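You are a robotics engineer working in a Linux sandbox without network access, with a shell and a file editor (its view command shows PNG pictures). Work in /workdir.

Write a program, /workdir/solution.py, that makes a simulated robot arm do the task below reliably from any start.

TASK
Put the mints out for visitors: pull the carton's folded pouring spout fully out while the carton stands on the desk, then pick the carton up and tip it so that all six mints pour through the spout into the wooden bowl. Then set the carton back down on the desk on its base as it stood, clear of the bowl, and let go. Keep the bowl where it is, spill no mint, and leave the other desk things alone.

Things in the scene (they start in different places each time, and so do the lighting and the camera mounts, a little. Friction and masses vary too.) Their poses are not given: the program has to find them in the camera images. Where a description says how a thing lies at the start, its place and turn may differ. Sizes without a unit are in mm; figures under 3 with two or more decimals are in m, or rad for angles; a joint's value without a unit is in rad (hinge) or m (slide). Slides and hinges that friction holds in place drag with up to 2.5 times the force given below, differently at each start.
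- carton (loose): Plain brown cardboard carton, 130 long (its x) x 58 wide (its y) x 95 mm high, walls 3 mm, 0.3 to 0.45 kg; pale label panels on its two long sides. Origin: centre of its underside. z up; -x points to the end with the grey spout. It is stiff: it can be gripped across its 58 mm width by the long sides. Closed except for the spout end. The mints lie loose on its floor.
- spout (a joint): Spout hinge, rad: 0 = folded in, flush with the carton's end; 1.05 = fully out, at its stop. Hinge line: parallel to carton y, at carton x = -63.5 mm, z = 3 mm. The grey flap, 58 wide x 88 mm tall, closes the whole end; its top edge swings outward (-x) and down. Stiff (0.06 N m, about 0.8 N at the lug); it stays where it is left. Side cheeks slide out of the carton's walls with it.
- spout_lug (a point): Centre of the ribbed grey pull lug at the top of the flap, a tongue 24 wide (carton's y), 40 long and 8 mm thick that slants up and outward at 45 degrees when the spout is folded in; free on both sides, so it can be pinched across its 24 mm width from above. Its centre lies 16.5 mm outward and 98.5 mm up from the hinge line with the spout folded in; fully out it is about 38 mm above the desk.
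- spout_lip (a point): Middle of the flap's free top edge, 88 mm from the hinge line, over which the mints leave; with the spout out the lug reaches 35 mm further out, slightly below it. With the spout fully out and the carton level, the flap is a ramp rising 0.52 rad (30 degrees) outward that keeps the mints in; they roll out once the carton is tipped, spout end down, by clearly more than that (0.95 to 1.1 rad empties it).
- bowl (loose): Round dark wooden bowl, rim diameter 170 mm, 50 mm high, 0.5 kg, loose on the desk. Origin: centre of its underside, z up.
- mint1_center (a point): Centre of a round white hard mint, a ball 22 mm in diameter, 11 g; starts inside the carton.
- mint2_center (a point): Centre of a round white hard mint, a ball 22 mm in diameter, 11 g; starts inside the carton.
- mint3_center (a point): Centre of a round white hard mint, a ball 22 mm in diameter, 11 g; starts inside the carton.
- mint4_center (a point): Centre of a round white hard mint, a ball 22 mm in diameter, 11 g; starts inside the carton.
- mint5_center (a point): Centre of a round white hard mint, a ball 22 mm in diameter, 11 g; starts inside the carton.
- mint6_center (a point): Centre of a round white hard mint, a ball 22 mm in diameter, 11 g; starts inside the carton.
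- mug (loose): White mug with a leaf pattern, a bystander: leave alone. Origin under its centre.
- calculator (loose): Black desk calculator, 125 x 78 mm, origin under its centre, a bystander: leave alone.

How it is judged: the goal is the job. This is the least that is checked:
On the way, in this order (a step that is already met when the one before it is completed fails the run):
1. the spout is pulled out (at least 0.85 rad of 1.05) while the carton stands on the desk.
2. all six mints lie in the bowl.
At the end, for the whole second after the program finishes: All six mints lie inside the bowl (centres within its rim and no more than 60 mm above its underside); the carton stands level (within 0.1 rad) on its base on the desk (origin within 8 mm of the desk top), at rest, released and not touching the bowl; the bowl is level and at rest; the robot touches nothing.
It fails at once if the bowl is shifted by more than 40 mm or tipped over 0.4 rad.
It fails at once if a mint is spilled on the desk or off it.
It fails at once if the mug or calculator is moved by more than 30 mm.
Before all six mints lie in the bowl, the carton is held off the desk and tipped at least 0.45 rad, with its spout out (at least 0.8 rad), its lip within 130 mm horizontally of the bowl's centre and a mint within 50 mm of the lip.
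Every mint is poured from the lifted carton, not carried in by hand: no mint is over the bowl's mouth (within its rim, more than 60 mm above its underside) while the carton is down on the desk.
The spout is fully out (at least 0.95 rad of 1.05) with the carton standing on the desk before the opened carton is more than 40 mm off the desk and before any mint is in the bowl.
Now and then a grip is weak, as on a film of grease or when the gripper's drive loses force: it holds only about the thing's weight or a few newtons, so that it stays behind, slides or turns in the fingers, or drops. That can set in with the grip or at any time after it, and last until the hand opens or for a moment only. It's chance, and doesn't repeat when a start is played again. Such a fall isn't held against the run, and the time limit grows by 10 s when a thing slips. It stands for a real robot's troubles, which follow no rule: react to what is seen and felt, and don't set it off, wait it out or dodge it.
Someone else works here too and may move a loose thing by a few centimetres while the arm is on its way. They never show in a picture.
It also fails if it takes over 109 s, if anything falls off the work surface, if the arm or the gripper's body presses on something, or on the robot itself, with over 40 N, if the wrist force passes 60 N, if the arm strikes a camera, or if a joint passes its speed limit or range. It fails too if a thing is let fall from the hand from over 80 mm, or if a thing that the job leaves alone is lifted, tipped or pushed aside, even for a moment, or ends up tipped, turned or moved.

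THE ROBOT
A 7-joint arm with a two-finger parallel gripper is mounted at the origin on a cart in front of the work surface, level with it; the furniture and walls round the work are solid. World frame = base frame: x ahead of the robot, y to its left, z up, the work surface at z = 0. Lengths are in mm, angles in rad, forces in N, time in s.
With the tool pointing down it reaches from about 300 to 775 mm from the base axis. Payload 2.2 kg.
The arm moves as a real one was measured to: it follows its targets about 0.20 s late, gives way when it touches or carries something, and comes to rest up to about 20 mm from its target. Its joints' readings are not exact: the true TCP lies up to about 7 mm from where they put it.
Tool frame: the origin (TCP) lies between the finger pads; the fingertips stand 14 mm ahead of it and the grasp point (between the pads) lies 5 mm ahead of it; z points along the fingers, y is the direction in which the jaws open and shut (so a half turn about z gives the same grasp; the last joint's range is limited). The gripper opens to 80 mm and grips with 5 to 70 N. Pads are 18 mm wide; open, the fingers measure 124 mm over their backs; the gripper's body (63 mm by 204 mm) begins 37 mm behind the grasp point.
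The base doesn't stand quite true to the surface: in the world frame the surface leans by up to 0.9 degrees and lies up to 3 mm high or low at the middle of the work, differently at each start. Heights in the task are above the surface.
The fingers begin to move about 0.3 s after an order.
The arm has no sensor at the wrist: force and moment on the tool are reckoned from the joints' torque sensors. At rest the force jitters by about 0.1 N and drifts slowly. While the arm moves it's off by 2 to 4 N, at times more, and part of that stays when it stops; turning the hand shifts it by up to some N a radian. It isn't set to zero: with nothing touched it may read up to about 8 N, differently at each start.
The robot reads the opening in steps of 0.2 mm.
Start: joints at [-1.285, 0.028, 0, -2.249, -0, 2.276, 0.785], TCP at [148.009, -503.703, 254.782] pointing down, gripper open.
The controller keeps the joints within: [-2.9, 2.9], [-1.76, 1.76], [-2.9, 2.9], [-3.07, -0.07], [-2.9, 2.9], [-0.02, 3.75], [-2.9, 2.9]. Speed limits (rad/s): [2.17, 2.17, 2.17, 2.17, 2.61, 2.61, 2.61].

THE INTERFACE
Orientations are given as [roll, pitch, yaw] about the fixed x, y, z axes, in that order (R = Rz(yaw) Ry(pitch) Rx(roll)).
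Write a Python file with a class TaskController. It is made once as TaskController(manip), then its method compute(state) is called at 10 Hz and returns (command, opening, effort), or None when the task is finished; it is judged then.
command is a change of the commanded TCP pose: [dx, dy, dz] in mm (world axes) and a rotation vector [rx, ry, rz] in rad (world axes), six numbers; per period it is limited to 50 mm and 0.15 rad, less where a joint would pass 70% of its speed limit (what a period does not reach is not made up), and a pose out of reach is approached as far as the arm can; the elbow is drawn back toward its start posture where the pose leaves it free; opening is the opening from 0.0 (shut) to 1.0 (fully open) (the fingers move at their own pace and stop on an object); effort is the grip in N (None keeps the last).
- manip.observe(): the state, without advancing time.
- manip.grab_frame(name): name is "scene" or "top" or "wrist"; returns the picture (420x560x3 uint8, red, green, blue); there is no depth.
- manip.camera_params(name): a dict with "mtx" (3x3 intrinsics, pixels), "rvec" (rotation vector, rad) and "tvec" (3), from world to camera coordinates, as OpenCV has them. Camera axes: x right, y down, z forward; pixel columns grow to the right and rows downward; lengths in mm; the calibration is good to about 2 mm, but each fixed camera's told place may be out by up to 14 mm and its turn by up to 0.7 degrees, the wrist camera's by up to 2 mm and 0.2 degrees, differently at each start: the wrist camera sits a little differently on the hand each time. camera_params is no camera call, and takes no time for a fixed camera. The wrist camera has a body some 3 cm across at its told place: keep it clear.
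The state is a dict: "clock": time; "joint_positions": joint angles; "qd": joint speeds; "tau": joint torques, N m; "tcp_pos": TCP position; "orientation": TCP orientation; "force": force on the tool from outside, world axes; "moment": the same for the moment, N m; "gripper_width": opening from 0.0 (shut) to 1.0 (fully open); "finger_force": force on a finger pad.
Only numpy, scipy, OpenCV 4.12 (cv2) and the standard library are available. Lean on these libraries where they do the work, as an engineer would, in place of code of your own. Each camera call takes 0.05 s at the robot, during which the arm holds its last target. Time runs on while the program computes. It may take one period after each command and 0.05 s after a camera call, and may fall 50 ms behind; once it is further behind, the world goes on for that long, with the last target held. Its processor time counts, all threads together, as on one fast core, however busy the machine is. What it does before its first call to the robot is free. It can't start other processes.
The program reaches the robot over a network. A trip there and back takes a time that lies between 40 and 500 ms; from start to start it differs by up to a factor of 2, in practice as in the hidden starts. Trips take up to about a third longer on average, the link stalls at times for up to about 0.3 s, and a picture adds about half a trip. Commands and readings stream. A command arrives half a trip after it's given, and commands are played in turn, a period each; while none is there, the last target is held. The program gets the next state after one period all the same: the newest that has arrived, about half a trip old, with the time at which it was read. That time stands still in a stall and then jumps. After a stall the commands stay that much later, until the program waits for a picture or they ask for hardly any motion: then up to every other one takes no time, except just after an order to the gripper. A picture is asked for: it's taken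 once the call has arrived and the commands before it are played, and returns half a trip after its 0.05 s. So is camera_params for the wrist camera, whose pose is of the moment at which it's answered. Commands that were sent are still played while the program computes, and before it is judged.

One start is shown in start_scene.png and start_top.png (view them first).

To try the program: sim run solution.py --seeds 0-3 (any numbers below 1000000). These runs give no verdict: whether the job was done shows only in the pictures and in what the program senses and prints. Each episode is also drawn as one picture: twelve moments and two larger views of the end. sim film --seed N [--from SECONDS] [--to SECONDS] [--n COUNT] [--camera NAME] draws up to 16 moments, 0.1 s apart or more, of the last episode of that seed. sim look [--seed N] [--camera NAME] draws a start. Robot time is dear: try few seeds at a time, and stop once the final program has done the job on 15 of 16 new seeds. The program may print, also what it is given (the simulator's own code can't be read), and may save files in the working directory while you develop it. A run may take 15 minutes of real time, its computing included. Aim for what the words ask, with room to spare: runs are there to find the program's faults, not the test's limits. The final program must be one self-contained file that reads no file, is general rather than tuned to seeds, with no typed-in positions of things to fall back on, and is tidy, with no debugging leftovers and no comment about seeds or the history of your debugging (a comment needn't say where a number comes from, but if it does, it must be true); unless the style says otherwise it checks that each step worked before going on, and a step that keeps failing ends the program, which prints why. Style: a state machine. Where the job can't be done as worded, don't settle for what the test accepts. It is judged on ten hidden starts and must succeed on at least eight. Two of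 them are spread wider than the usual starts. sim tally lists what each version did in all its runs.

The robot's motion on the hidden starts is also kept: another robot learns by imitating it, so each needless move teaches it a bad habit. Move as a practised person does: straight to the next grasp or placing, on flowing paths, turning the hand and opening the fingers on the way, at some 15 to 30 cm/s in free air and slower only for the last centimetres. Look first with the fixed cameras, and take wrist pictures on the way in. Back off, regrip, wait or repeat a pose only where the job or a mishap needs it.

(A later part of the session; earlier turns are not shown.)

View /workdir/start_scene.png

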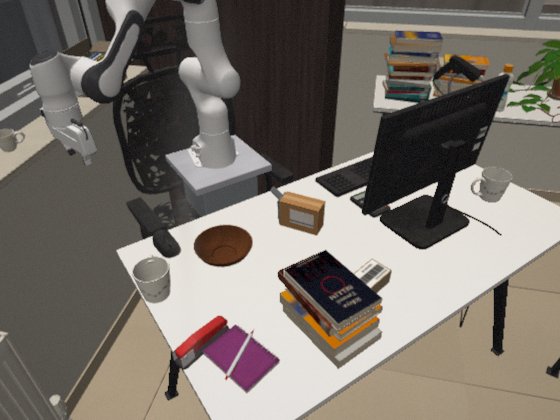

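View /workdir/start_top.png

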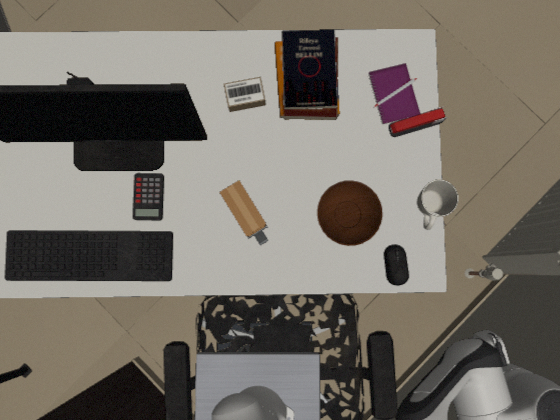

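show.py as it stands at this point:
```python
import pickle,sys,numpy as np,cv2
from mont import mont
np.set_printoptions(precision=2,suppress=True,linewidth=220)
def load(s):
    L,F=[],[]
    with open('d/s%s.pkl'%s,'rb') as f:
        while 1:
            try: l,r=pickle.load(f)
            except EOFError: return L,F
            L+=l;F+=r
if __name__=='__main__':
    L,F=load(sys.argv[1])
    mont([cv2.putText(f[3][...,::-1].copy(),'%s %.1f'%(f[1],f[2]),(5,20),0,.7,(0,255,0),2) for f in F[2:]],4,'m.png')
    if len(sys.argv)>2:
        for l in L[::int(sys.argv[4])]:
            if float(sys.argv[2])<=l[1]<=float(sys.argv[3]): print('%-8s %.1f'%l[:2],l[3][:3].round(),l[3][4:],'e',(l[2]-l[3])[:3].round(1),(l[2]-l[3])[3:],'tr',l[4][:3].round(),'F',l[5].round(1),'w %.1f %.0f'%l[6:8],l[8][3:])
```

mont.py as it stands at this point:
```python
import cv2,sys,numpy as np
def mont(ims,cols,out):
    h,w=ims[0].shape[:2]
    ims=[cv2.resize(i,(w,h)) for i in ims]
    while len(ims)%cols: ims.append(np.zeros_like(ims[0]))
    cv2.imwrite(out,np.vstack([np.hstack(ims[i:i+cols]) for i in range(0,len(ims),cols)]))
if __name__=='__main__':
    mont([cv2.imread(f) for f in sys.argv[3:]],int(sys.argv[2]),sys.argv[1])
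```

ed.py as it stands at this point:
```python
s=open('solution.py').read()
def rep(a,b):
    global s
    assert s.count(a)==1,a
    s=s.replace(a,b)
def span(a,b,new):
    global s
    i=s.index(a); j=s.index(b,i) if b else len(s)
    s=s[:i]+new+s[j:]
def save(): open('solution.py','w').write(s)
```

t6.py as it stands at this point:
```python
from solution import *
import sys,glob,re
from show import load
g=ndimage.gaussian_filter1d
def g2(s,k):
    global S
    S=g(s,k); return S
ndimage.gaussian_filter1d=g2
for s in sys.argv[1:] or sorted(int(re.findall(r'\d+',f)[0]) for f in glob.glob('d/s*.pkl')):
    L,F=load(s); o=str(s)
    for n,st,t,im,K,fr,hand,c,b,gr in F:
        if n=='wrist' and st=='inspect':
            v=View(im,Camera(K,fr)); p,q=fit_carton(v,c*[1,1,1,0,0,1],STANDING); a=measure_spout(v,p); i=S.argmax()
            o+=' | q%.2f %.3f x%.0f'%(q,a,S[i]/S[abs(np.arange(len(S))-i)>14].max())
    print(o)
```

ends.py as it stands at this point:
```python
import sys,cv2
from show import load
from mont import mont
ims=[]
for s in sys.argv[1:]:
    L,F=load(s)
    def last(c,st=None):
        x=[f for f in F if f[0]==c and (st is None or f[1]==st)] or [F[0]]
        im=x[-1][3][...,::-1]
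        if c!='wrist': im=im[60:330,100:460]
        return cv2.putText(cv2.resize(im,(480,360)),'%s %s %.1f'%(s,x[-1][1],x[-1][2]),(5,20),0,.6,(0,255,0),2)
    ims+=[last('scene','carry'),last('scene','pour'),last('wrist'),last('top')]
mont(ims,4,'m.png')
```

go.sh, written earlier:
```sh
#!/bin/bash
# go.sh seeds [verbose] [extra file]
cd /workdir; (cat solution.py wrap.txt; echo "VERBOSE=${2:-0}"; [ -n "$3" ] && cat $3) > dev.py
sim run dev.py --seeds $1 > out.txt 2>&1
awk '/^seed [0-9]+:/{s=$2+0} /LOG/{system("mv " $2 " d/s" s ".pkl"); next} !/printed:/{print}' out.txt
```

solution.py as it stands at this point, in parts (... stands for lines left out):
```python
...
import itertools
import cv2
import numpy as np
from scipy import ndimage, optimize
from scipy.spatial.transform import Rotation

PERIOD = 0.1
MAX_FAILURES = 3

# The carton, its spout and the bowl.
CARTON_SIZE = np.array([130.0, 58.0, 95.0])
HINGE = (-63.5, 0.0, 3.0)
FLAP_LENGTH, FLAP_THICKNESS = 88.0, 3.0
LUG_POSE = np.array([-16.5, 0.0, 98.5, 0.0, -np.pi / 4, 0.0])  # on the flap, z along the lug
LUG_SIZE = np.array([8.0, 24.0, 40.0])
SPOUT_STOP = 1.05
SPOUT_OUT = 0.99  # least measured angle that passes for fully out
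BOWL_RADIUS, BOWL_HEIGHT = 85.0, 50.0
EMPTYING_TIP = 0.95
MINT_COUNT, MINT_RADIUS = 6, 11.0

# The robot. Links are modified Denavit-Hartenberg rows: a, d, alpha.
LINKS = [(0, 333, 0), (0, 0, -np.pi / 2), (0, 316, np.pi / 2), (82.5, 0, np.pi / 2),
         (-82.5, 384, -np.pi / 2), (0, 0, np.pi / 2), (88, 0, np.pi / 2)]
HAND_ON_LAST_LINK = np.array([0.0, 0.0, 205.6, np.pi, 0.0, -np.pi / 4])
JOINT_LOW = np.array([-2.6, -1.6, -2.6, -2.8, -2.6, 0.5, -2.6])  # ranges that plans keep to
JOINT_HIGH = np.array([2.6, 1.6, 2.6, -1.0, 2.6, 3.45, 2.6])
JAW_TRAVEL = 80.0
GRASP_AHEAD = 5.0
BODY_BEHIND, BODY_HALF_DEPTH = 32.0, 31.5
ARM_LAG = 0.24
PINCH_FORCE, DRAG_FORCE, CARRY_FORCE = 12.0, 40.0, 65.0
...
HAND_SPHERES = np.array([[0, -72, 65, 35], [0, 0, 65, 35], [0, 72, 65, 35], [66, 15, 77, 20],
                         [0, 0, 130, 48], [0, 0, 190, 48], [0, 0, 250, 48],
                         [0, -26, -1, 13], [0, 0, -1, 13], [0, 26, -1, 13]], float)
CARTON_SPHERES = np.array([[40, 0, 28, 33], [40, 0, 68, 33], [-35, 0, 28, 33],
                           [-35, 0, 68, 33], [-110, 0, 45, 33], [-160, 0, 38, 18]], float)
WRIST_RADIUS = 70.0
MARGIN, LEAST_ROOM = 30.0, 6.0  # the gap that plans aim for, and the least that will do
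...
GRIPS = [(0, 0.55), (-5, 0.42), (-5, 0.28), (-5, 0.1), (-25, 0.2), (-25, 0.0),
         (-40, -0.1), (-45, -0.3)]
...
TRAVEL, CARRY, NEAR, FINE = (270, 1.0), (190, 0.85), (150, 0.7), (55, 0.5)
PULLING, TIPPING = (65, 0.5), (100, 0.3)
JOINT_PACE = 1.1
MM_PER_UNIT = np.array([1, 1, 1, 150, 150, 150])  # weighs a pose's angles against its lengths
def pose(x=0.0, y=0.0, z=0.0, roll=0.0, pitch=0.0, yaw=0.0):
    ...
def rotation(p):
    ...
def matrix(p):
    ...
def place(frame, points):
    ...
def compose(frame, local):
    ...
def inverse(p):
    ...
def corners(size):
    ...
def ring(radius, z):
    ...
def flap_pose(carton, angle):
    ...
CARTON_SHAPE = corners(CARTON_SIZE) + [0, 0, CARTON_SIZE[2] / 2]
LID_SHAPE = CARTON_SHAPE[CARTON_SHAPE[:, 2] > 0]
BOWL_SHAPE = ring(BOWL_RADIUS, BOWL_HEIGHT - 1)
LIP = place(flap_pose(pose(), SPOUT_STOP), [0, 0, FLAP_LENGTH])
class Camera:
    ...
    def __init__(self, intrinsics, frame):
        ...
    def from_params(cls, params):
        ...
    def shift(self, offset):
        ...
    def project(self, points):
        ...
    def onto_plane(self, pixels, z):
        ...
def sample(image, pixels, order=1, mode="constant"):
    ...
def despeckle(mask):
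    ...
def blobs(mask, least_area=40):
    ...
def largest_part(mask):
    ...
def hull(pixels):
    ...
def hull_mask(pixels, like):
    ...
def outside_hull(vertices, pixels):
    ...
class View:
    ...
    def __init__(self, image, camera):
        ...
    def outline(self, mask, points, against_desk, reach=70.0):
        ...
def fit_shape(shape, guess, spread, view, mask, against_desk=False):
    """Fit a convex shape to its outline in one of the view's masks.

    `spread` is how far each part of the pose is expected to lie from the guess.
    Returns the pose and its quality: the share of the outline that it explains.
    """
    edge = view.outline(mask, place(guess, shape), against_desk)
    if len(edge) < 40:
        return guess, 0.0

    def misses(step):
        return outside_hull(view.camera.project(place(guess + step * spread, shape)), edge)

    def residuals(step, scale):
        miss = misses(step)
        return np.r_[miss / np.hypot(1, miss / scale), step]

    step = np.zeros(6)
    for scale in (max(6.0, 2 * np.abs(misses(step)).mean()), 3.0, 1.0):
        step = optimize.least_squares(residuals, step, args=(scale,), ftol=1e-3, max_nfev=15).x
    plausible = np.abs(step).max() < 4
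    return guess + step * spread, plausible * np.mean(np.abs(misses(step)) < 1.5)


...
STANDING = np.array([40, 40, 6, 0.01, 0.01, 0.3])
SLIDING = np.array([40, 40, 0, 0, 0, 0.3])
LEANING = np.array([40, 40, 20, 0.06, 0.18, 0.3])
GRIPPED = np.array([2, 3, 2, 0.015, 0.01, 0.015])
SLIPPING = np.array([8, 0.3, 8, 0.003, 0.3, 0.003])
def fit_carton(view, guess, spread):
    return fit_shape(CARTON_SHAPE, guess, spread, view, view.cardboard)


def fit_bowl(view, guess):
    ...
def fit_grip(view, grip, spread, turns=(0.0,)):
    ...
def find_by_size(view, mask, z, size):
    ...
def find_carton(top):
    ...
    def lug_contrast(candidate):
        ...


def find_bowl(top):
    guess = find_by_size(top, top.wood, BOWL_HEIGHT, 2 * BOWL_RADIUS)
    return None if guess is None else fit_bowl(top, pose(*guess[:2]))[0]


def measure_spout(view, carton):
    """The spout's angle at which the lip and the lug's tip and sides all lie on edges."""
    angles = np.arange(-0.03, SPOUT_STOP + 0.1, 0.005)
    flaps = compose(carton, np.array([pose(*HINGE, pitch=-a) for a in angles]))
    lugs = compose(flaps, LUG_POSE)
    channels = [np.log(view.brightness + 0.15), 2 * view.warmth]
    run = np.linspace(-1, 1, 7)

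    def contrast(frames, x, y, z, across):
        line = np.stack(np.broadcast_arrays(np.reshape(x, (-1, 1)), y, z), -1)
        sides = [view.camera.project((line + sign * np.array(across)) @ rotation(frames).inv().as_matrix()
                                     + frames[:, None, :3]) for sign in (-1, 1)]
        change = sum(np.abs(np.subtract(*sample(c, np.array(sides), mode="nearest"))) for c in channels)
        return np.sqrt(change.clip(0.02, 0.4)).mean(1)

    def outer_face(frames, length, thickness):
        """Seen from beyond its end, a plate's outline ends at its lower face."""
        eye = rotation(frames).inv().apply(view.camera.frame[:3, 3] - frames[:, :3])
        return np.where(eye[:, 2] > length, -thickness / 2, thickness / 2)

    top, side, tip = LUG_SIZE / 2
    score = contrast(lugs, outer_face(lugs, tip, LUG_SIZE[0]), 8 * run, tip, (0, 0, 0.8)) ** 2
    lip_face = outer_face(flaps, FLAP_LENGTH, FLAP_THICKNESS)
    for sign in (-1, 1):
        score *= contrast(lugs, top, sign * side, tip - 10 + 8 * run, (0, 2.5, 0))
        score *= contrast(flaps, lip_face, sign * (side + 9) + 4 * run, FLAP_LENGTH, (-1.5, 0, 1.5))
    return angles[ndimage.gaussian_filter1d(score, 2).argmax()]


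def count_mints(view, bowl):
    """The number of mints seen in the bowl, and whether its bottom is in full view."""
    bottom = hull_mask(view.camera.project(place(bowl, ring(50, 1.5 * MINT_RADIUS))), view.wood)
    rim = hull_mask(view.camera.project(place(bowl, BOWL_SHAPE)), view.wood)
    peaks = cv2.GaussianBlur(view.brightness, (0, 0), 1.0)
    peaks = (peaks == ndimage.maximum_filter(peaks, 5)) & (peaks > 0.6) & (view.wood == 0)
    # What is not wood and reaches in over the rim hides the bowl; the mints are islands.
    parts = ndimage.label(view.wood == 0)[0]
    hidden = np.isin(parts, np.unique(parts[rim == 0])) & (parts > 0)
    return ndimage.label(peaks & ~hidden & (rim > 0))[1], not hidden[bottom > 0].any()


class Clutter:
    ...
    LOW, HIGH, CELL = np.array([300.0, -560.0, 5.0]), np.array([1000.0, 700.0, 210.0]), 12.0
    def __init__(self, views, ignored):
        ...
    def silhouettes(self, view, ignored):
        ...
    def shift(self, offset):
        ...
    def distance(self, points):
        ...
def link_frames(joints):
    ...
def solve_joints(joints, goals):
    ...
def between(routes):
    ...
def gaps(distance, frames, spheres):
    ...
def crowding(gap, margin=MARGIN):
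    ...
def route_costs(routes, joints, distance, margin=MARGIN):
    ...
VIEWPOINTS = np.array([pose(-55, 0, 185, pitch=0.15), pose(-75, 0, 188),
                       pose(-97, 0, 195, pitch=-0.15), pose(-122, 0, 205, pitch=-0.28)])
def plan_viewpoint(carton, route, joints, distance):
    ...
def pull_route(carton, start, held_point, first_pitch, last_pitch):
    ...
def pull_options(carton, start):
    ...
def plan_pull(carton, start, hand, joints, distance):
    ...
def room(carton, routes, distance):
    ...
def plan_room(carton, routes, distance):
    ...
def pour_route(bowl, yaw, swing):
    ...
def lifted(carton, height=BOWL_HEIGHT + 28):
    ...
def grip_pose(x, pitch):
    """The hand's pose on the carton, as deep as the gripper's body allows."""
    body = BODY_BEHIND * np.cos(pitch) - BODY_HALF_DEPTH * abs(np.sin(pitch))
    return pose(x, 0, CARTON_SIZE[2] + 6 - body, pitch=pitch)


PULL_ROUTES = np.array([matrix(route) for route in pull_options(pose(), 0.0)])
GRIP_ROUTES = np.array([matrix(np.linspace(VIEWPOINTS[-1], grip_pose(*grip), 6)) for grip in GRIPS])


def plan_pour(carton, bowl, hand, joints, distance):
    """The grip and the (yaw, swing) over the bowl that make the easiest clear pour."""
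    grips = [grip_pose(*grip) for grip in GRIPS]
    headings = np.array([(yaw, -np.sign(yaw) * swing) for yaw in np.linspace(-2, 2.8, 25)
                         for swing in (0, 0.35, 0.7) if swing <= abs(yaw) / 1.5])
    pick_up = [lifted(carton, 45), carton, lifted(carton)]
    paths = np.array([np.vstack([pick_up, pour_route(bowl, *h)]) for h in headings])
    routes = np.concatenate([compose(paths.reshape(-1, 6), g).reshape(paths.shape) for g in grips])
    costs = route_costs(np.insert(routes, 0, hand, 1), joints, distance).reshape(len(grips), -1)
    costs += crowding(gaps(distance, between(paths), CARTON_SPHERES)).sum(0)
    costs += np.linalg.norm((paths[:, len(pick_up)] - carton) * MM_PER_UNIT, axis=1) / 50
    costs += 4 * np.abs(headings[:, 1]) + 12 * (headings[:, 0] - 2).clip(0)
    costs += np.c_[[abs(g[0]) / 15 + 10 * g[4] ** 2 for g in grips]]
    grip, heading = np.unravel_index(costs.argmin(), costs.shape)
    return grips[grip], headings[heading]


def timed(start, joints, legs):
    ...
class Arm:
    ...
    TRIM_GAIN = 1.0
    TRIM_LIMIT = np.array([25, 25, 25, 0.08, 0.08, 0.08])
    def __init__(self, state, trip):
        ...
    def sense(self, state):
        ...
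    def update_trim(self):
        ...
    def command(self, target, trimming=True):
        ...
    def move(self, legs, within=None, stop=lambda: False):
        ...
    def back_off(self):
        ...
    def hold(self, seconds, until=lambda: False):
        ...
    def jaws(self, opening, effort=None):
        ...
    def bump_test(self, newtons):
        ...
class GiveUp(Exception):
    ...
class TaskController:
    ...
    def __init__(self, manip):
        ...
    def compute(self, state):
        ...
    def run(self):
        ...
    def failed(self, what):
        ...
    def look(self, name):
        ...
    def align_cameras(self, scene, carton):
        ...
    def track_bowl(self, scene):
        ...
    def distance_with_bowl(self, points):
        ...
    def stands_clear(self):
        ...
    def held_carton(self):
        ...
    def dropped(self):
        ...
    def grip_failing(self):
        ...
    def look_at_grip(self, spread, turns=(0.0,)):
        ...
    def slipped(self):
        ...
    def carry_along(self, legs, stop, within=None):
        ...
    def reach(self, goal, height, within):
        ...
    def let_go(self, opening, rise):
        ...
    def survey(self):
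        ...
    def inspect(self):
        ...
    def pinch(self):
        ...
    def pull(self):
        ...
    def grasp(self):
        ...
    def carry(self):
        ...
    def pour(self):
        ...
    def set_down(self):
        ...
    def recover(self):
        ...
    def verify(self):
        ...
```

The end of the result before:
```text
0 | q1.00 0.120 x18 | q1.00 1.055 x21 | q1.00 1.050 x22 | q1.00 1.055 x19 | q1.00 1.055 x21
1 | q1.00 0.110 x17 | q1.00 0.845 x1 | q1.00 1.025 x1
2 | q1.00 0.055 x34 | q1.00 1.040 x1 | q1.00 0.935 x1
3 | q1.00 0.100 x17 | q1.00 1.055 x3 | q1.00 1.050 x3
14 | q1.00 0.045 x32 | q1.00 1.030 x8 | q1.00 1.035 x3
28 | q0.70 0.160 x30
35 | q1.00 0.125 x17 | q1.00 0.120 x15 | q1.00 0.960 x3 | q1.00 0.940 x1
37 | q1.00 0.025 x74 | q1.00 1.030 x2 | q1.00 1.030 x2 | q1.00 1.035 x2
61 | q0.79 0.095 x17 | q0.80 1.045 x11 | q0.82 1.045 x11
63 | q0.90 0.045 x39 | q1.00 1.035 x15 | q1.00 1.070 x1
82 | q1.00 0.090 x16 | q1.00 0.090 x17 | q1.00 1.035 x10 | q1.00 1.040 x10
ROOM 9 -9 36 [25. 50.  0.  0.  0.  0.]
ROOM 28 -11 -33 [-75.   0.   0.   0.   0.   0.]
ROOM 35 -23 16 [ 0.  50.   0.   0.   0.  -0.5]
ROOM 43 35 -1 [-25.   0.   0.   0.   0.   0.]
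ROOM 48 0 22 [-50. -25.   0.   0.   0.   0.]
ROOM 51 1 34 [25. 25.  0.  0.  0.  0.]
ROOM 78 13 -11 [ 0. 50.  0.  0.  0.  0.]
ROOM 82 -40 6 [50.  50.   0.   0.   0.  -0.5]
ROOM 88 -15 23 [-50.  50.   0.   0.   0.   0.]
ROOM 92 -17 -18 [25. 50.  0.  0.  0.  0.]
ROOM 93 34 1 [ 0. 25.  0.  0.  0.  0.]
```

```bash
cd /workdir; cat > t7.py <<'E'
from solution import *
from show import load
from mont import mont
ims=[]
for s,k in ((1,1),(2,2),(35,2),(35,3),(37,1),(63,1),(0,1),(61,1)):
    L,F=load(s); n,st,t,im,K,fr,hand,c,b,gr=[f for f in F if f[:2]==('wrist','inspect')][k]
    v=View(im,Camera(K,fr)); p,q=fit_carton(v,c*[1,1,1,0,0,1],STANDING); f=flap_pose(p,1.045)
    P=[v.camera.project(place(compose(f,LUG_POSE),corners(LUG_SIZE))),v.camera.project(place(f,corners(np.array([3,58,88]))+[0,0,44]))]
    c0=P[0].mean(0).astype(int)-60; o=cv2.resize(cv2.copyMakeBorder(im,0,99,0,0,0)[c0[1]:c0[1]+120,c0[0]:c0[0]+120,::-1],None,fx=4,fy=4,interpolation=0); o=cv2.convertScaleAbs(o,alpha=1.7)
    for x in P:
        for u in x: cv2.circle(o,tuple(((u-c0+.5)*4).astype(int).tolist()),2,(0,255,0),-1)
    ims.append(o)
mont(ims,4,'m.png')
E
python3 t7.py
```

View /workdir/m.png

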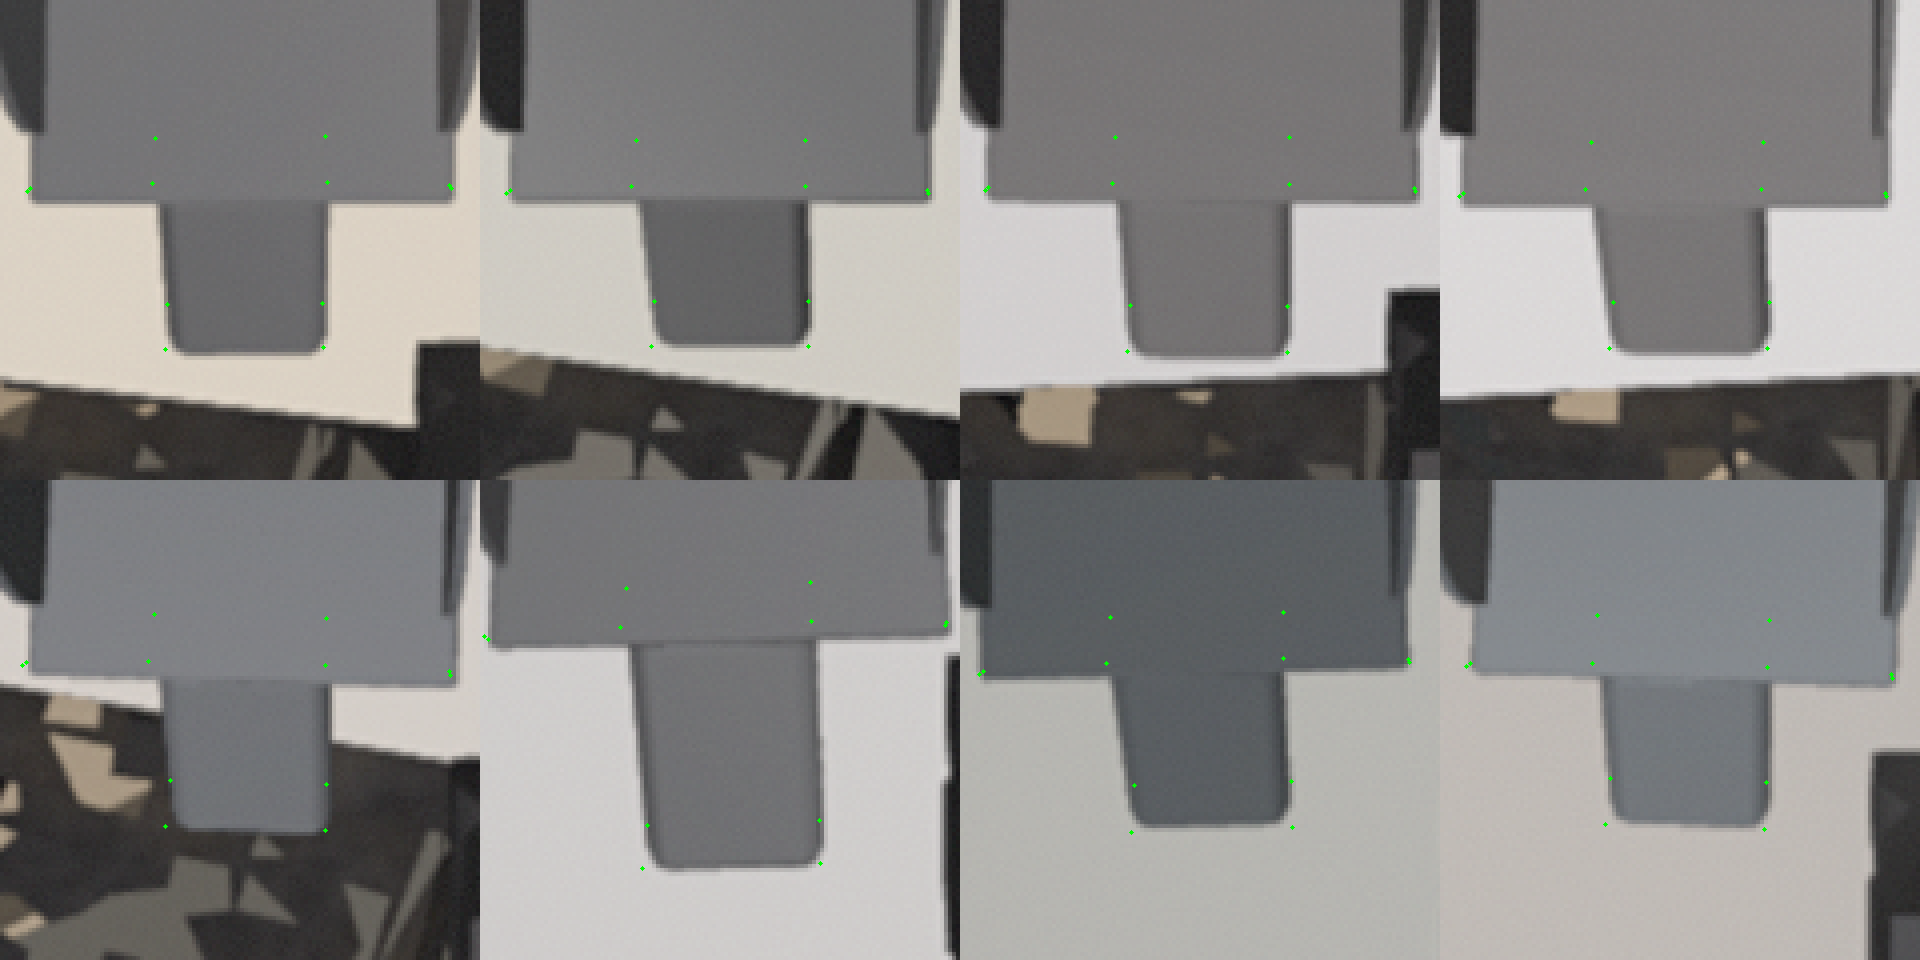

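```bash
cd /workdir; python3 - <<'E'
from ed import *
span("def measure_spout","def count_mints",'''def measure_spout(view, carton):
    """The spout's angle at which the lug is evenly coloured and it and the lip end on edges."""
    angles = np.arange(-0.03, SPOUT_STOP + 0.1, 0.005)
    flaps = compose(carton, np.array([pose(*HINGE, pitch=-a) for a in angles]))
    lugs = compose(flaps, LUG_POSE)
    channels = [np.log(view.brightness + 0.15), 2 * view.warmth]
    run = np.linspace(-1, 1, 7)

    def contrast(frames, x, y, z, across):
        """Colour change, in each frame, between a line of points shifted both ways `across`."""
        line = np.stack(np.broadcast_arrays(np.reshape(x, (-1, 1)), y, z), -1)
        points = np.array([line + across, line - across]) @ rotation(frames).inv().as_matrix()
        pixels = view.camera.project(points + frames[:, None, :3])
        change = sum(np.ptp(sample(c, pixels, mode="nearest"), axis=0) for c in channels)
        return np.sqrt(change.clip(0.02, 0.4)).mean(1)

    top, side, tip = LUG_SIZE / 2
    eye = rotation(lugs).inv().apply(view.camera.frame[:3, 3] - lugs[:, :3])
    tip_edge = np.where(eye[:, 2] > tip, -top, top)  # from beyond the tip, its lower edge shows
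    score = contrast(lugs, tip_edge, 8 * run, tip, (0, 0, 0.6)) ** 2
    score /= contrast(lugs, top, 8 * run, 8, (0, 0, 9)).clip(0.3) ** 2
    for sign in (-1, 1):
        score *= contrast(lugs, top, sign * side, tip - 8 + 6 * run, (0, 2.5, 0))
        score *= contrast(flaps, 0, sign * (side + 9) + 4 * run, FLAP_LENGTH, (-1.5, 0, 4))
    return angles[ndimage.gaussian_filter1d(score, 4).argmax()]


''')
rep("FLAP_LENGTH, FLAP_THICKNESS = 88.0, 3.0","FLAP_LENGTH = 88.0")
rep("SPOUT_OUT = 0.99","SPOUT_OUT = 0.98")
rep('''    plausible = np.abs(step).max() < 4
    return guess + step * spread, plausible * np.mean(np.abs(misses(step)) < 1.5)''','''    miss = misses(step)
    weights = np.where(miss < -5, 0.4, 1.0)  # glare and things in front leave edges well inside
    plausible = np.abs(step).max() < 4.5
    return guess + step * spread, plausible * np.average(np.abs(miss) < 1.5, weights=weights)''')
rep("np.linspace(VIEWPOINTS[-1], grip_pose(*grip), 6)) for grip in GRIPS])","np.linspace(pose(-100, 0, 130), grip_pose(*grip), 6)[1:])\n                        for grip in GRIPS])")
save()
E
python3 t6.py; python3 t4.py | grep ROOM
```

```text
0 | q1.00 0.120 x11 | q1.00 1.055 x6 | q1.00 1.050 x8 | q1.00 1.055 x6 | q1.00 1.055 x8
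1 | q1.00 0.110 x10 | q1.00 1.030 x8 | q1.00 1.030 x7
2 | q1.00 0.055 x32 | q1.00 1.045 x7 | q1.00 1.045 x7
3 | q1.00 0.100 x9 | q1.00 1.055 x6 | q1.00 1.055 x6
14 | q1.00 0.045 x15 | q1.00 1.030 x6 | q1.00 1.035 x5
28 | q0.70 0.160 x26
35 | q1.00 0.125 x7 | q1.00 0.140 x9 | q1.00 1.025 x3 | q1.00 1.030 x5
37 | q1.00 0.025 x34 | q1.00 1.035 x7 | q1.00 1.035 x7 | q1.00 1.040 x7
61 | q0.90 0.095 x10 | q0.91 1.050 x6 | q0.92 1.050 x6
63 | q0.92 0.040 x31 | q1.00 1.030 x9 | q1.00 1.055 x1
82 | q1.00 0.095 x10 | q1.00 0.095 x9 | q1.00 1.040 x6 | q1.00 1.040 x6
ROOM 9 -9 18 [25. 50.  0.  0.  0.  0.]
ROOM 17 6 5 [ 0. 25.  0.  0.  0.  0.]
ROOM 28 -11 -35 [-75.   0.   0.   0.   0.   0.]
ROOM 35 -23 7 [ 0.  50.   0.   0.   0.  -0.5]
ROOM 43 35 -1 [-25.   0.   0.   0.   0.   0.]
ROOM 48 0 22 [-50. -25.   0.   0.   0.   0.]
ROOM 51 1 15 [25. 25.  0.  0.  0.  0.]
ROOM 78 13 -11 [ 0. 50.  0.  0.  0.  0.]
ROOM 82 -40 -14 [50.  50.   0.   0.   0.  -0.5]
ROOM 88 -15 16 [-50.  50.   0.   0.   0.   0.]
ROOM 92 -17 -26 [25. 50.  0.  0.  0.  0.]
ROOM 93 34 1 [ 0. 25.  0.  0.  0.  0.]
```

```bash
cd /workdir; python3 - <<'E'
from ed import *
span("GRIP_ROUTES =","\n\n\ndef plan_pour","GRIP_ROUTES = np.array([matrix(np.linspace(pose(-65, 0, 150), grip_pose(*grip), 5))\n                        for grip in GRIPS])")
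rep('''    return fit_shape(CARTON_SHAPE, guess, spread, view, view.cardboard)
''','''    """Fit the whole box or, as the grey spout may hide all but the lid, the lid alone."""
    fits = [fit_shape(CARTON_SHAPE, guess, spread, view, view.cardboard)]
    if fits[0][1] < 0.95:
        fits.append(fit_shape(LID_SHAPE, guess, spread, view, view.cardboard))
    return max(fits, key=lambda fit: fit[1])
''')
save()
E
python3 t6.py 28 63 61; python3 t4.py | grep ROOM; ./go.sh 28,100,101,102,103,104 0; python3 ends.py 28 100 101 102 103 104
```

View /workdir/m.png

```text
28 | q0.93 0.010 x32
63 | q0.92 0.040 x31 | q1.00 1.030 x9 | q1.00 1.055 x1
61 | q0.90 0.095 x10 | q0.91 1.050 x6 | q0.92 1.050 x6
ROOM 9 -9 31 [25. 50.  0.  0.  0.  0.]
ROOM 17 6 5 [ 0. 25.  0.  0.  0.  0.]
ROOM 28 -11 -51 [-75.   0.   0.   0.   0.   0.]
ROOM 35 -23 15 [ 0.  50.   0.   0.   0.  -0.5]
ROOM 43 35 -13 [-50.   0.   0.   0.   0.   0.]
ROOM 48 0 22 [-50. -25.   0.   0.   0.   0.]
ROOM 51 1 30 [25. 25.  0.  0.  0.  0.]
ROOM 63 22 5 [-25.   0.   0.   0.   0.   0.]
ROOM 78 13 -11 [ 0. 50.  0.  0.  0.  0.]
ROOM 82 -40 4 [50.  50.   0.   0.   0.  -0.5]
ROOM 88 -15 22 [-50.  50.   0.   0.   0.   0.]
ROOM 92 -17 -19 [25. 50.  0.  0.  0.  0.]
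ROOM 93 34 1 [ 0. 25.  0.  0.  0.  0.]
seed 28: ran (38.96 s, 0.39 s of it while the program computed)
  peaks (forces smoothed over 0.04 s; joint_speed as a share of its limit): {'wrist_N': 9.66, 'joint_speed': 0.48}
      5.7 inspect  w 79.9 carton [692.4   55.08   6.08   0.    -0.    -0.57] spout 0.010
      8.6 pinch    w 23.7 pitch -0.25 -0.25
     14.9 pull     w 39.1 
     17.3 inspect  w 44.0 carton [612.44  50.1    3.75   0.    -0.01  -0.56] spout 1.080
     20.8 grasp    w 57.0 grip [-39.59  -0.19  71.13   0.    -0.09   0.01] heading [ 0.8 -0. ] bowl [ 490.41 -218.68    6.08]
     24.8 carry    w 57.0 
     29.2 pour     w 57.0 
     34.8 set_down w 72.7 
     36.9 inspect  w 79.9 carton [610.87  47.73   3.87   0.    -0.01  -0.59] spout 1.080
    Done: all the mints are in the bowl and the carton is back.
     37.5 verify   w 79.9 
seed 100: ran (43.01 s, 0.53 s of it while the program computed)
  peaks (forces smoothed over 0.04 s; joint_speed as a share of its limit): {'wrist_N': 10.62, 'joint_speed': 0.44}
    5.2 s: there is no room to pull the spout.
      5.2 inspect  w 79.9 carton [586.9  127.95  -1.    -0.01  -0.01  -0.29] spout 0.070
      8.7 grasp    w 57.2 grip [-47.51   0.31  78.55  -0.    -0.31  -0.03] heading [ 1.2  -0.35] bowl [ 579.41 -227.43   -1.  ]
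     11.3 set_down w 69.5 
     13.7 inspect  w 79.9 carton [538.07 126.59  -0.01  -0.01  -0.01  -0.25] spout 0.065
     16.4 pinch    w 23.7 pitch 0.10 -0.09999999999999987
     19.7 pull     w 36.0 
     22.1 inspect  w 44.0 carton [538.34 126.26  -0.47  -0.01  -0.01  -0.23] spout 1.050
     25.2 grasp    w 57.0 grip [-2.4  -0.3  70.64 -0.    0.12 -0.  ] heading [ 1.2 -0. ] bowl [ 579.41 -227.43   -1.  ]
     28.9 carry    w 57.0 
     33.2 pour     w 57.0 
     39.1 set_down w 69.3 
     41.1 inspect  w 79.9 carton [537.3  123.29  -0.58  -0.01  -0.01  -0.24] spout 1.050
    Done: all the mints are in the bowl and the carton is back.
     41.6 verify   w 79.9 
seed 101: ran (34.41 s, 0.38 s of it while the program computed)
  peaks (forces smoothed over 0.04 s; joint_speed as a share of its limit): {'wrist_N': 11.73, 'joint_speed': 0.45}
      4.5 inspect  w 79.9 carton [ 508.29 -226.35   -0.46   -0.01   -0.02   -0.12] spout 0.070
      7.2 pinch    w 23.7 pitch 0.25 0.0
     10.6 pull     w 38.4 
     13.0 inspect  w 44.0 carton [ 507.91 -227.16   -1.56   -0.01   -0.02   -0.11] spout 1.050
     16.4 grasp    w 57.0 grip [ 7.02  0.21 82.69  0.    0.56  0.01] heading [-1.2  0. ] bowl [576.64  34.73  -0.46]
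     19.8 carry    w 57.0 
     24.2 pour     w 57.0 
     29.9 set_down w 71.7 
     32.4 inspect  w 79.9 carton [ 510.1  -224.15   -1.19   -0.01   -0.02   -0.11] spout 1.055
    Done: all the mints are in the bowl and the carton is back.
     33.0 verify   w 79.9 
seed 102: ran (44.39 s, 0.47 s of it while the program computed)
  peaks (forces smoothed over 0.04 s; joint_speed as a share of its limit): {'wrist_N': 8.87, 'joint_speed': 0.47}
      6.0 inspect  w 79.9 carton [625.94  59.56  -1.12  -0.    -0.01  -0.28] spout 0.025
      8.7 pinch    w 23.7 pitch 0.30 0.15000000000000013
     12.2 pull     w 33.6 
     14.6 inspect  w 44.0 carton [625.67  61.19  -1.1   -0.    -0.01  -0.26] spout 1.055
    19.0 s: the fingers have no firm hold of the carton.
     19.0 grasp    w 69.1 grip [-39.11   0.    69.59  -0.    -0.1    0.  ] heading [ 1.2 -0. ] bowl [ 610.54 -238.45   -1.12]
     21.2 inspect  w 79.9 carton [625.2   61.19  -1.72  -0.    -0.01  -0.25] spout 1.050
     25.0 grasp    w 57.0 grip [-38.94   0.54  69.22  -0.    -0.1   -0.02] heading [ 1.2 -0. ] bowl [ 610.54 -238.45   -1.12]
     29.1 carry    w 57.0 
     33.6 pour     w 57.0 
     40.0 set_down w 79.5 
     42.2 inspect  w 79.9 carton [624.62  60.24  -1.95   0.    -0.01  -0.25] spout 1.055
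    Done: all the mints are in the bowl and the carton is back.
     42.9 verify   w 79.9 
seed 103: ran (41.71 s, 0.51 s of it while the program computed)
  peaks (forces smoothed over 0.04 s; joint_speed as a share of its limit): {'wrist_N': 8.11, 'joint_speed': 0.44}
      4.5 inspect  w 79.9 carton [ 600.21 -203.31   -0.78   -0.01   -0.01    0.44] spout 0.030
      7.2 pinch    w 23.7 pitch 0.30 0.15000000000000013
     10.6 pull     w 34.5 
     12.9 inspect  w 44.0 carton [ 601.86 -208.65   -2.77   -0.01   -0.      0.43] spout 1.045
    16.8 s: the fingers have no firm hold of the carton.
     16.8 grasp    w 68.1 grip [ 3.75 -0.   87.38  0.    0.54  0.  ] heading [-1.4   0.35] bowl [527.05  94.12  -0.78]
     19.1 inspect  w 79.9 carton [ 602.32 -211.29   -1.89   -0.01   -0.01    0.43] spout 1.045
     22.3 grasp    w 57.0 grip [ 2.62  0.93 86.07  0.01  0.54  0.01] heading [-1.4   0.35] bowl [527.05  94.12  -0.78]
     26.4 carry    w 57.0 
     31.1 pour     w 57.0 
     37.6 set_down w 67.9 
     39.8 inspect  w 79.9 carton [ 608.68 -212.4    -2.42   -0.01   -0.      0.44] spout 1.045
    Done: all the mints are in the bowl and the carton is back.
     40.3 verify   w 79.9 
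seed 104: ran (36.32 s, 0.36 s of it while the program computed)
  peaks (forces smoothed over 0.04 s; joint_speed as a share of its limit): {'wrist_N': 12.08, 'joint_speed': 0.38}
      4.1 inspect  w 79.9 carton [ 536.76 -223.9    -0.42   -0.01   -0.     -0.13] spout 0.055
      6.6 pinch    w 23.7 pitch 0.25 0.0
      9.8 pull     w 36.9 
     12.1 inspect  w 44.0 carton [ 536.2  -224.55   -1.68   -0.01   -0.     -0.11] spout 1.040
     15.2 grasp    w 57.0 grip [ 0.56 -0.42 80.4   0.    0.42  0.  ] heading [ 2.8  -0.35] bowl [563.95 114.22  -0.42]
     20.6 carry    w 57.0 
     25.2 pour     w 57.0 
     32.4 set_down w 70.3 
     34.4 inspect  w 79.9 carton [ 540.1  -223.58   -1.57   -0.01   -0.     -0.13] spout 1.045
    Done: all the mints are in the bowl and the carton is back.
     34.9 verify   w 79.9 
seed 28 drawn, picture: /workdir/pics/film_36_28.png
seed 100 drawn, picture: /workdir/pics/film_36_100.png
seed 101 drawn, picture: /workdir/pics/film_36_101.png
seed 102 drawn, picture: /workdir/pics/film_36_102.png
seed 103 drawn, picture: /workdir/pics/film_36_103.png
seed 104 drawn, picture: /workdir/pics/film_36_104.png
6 run
```

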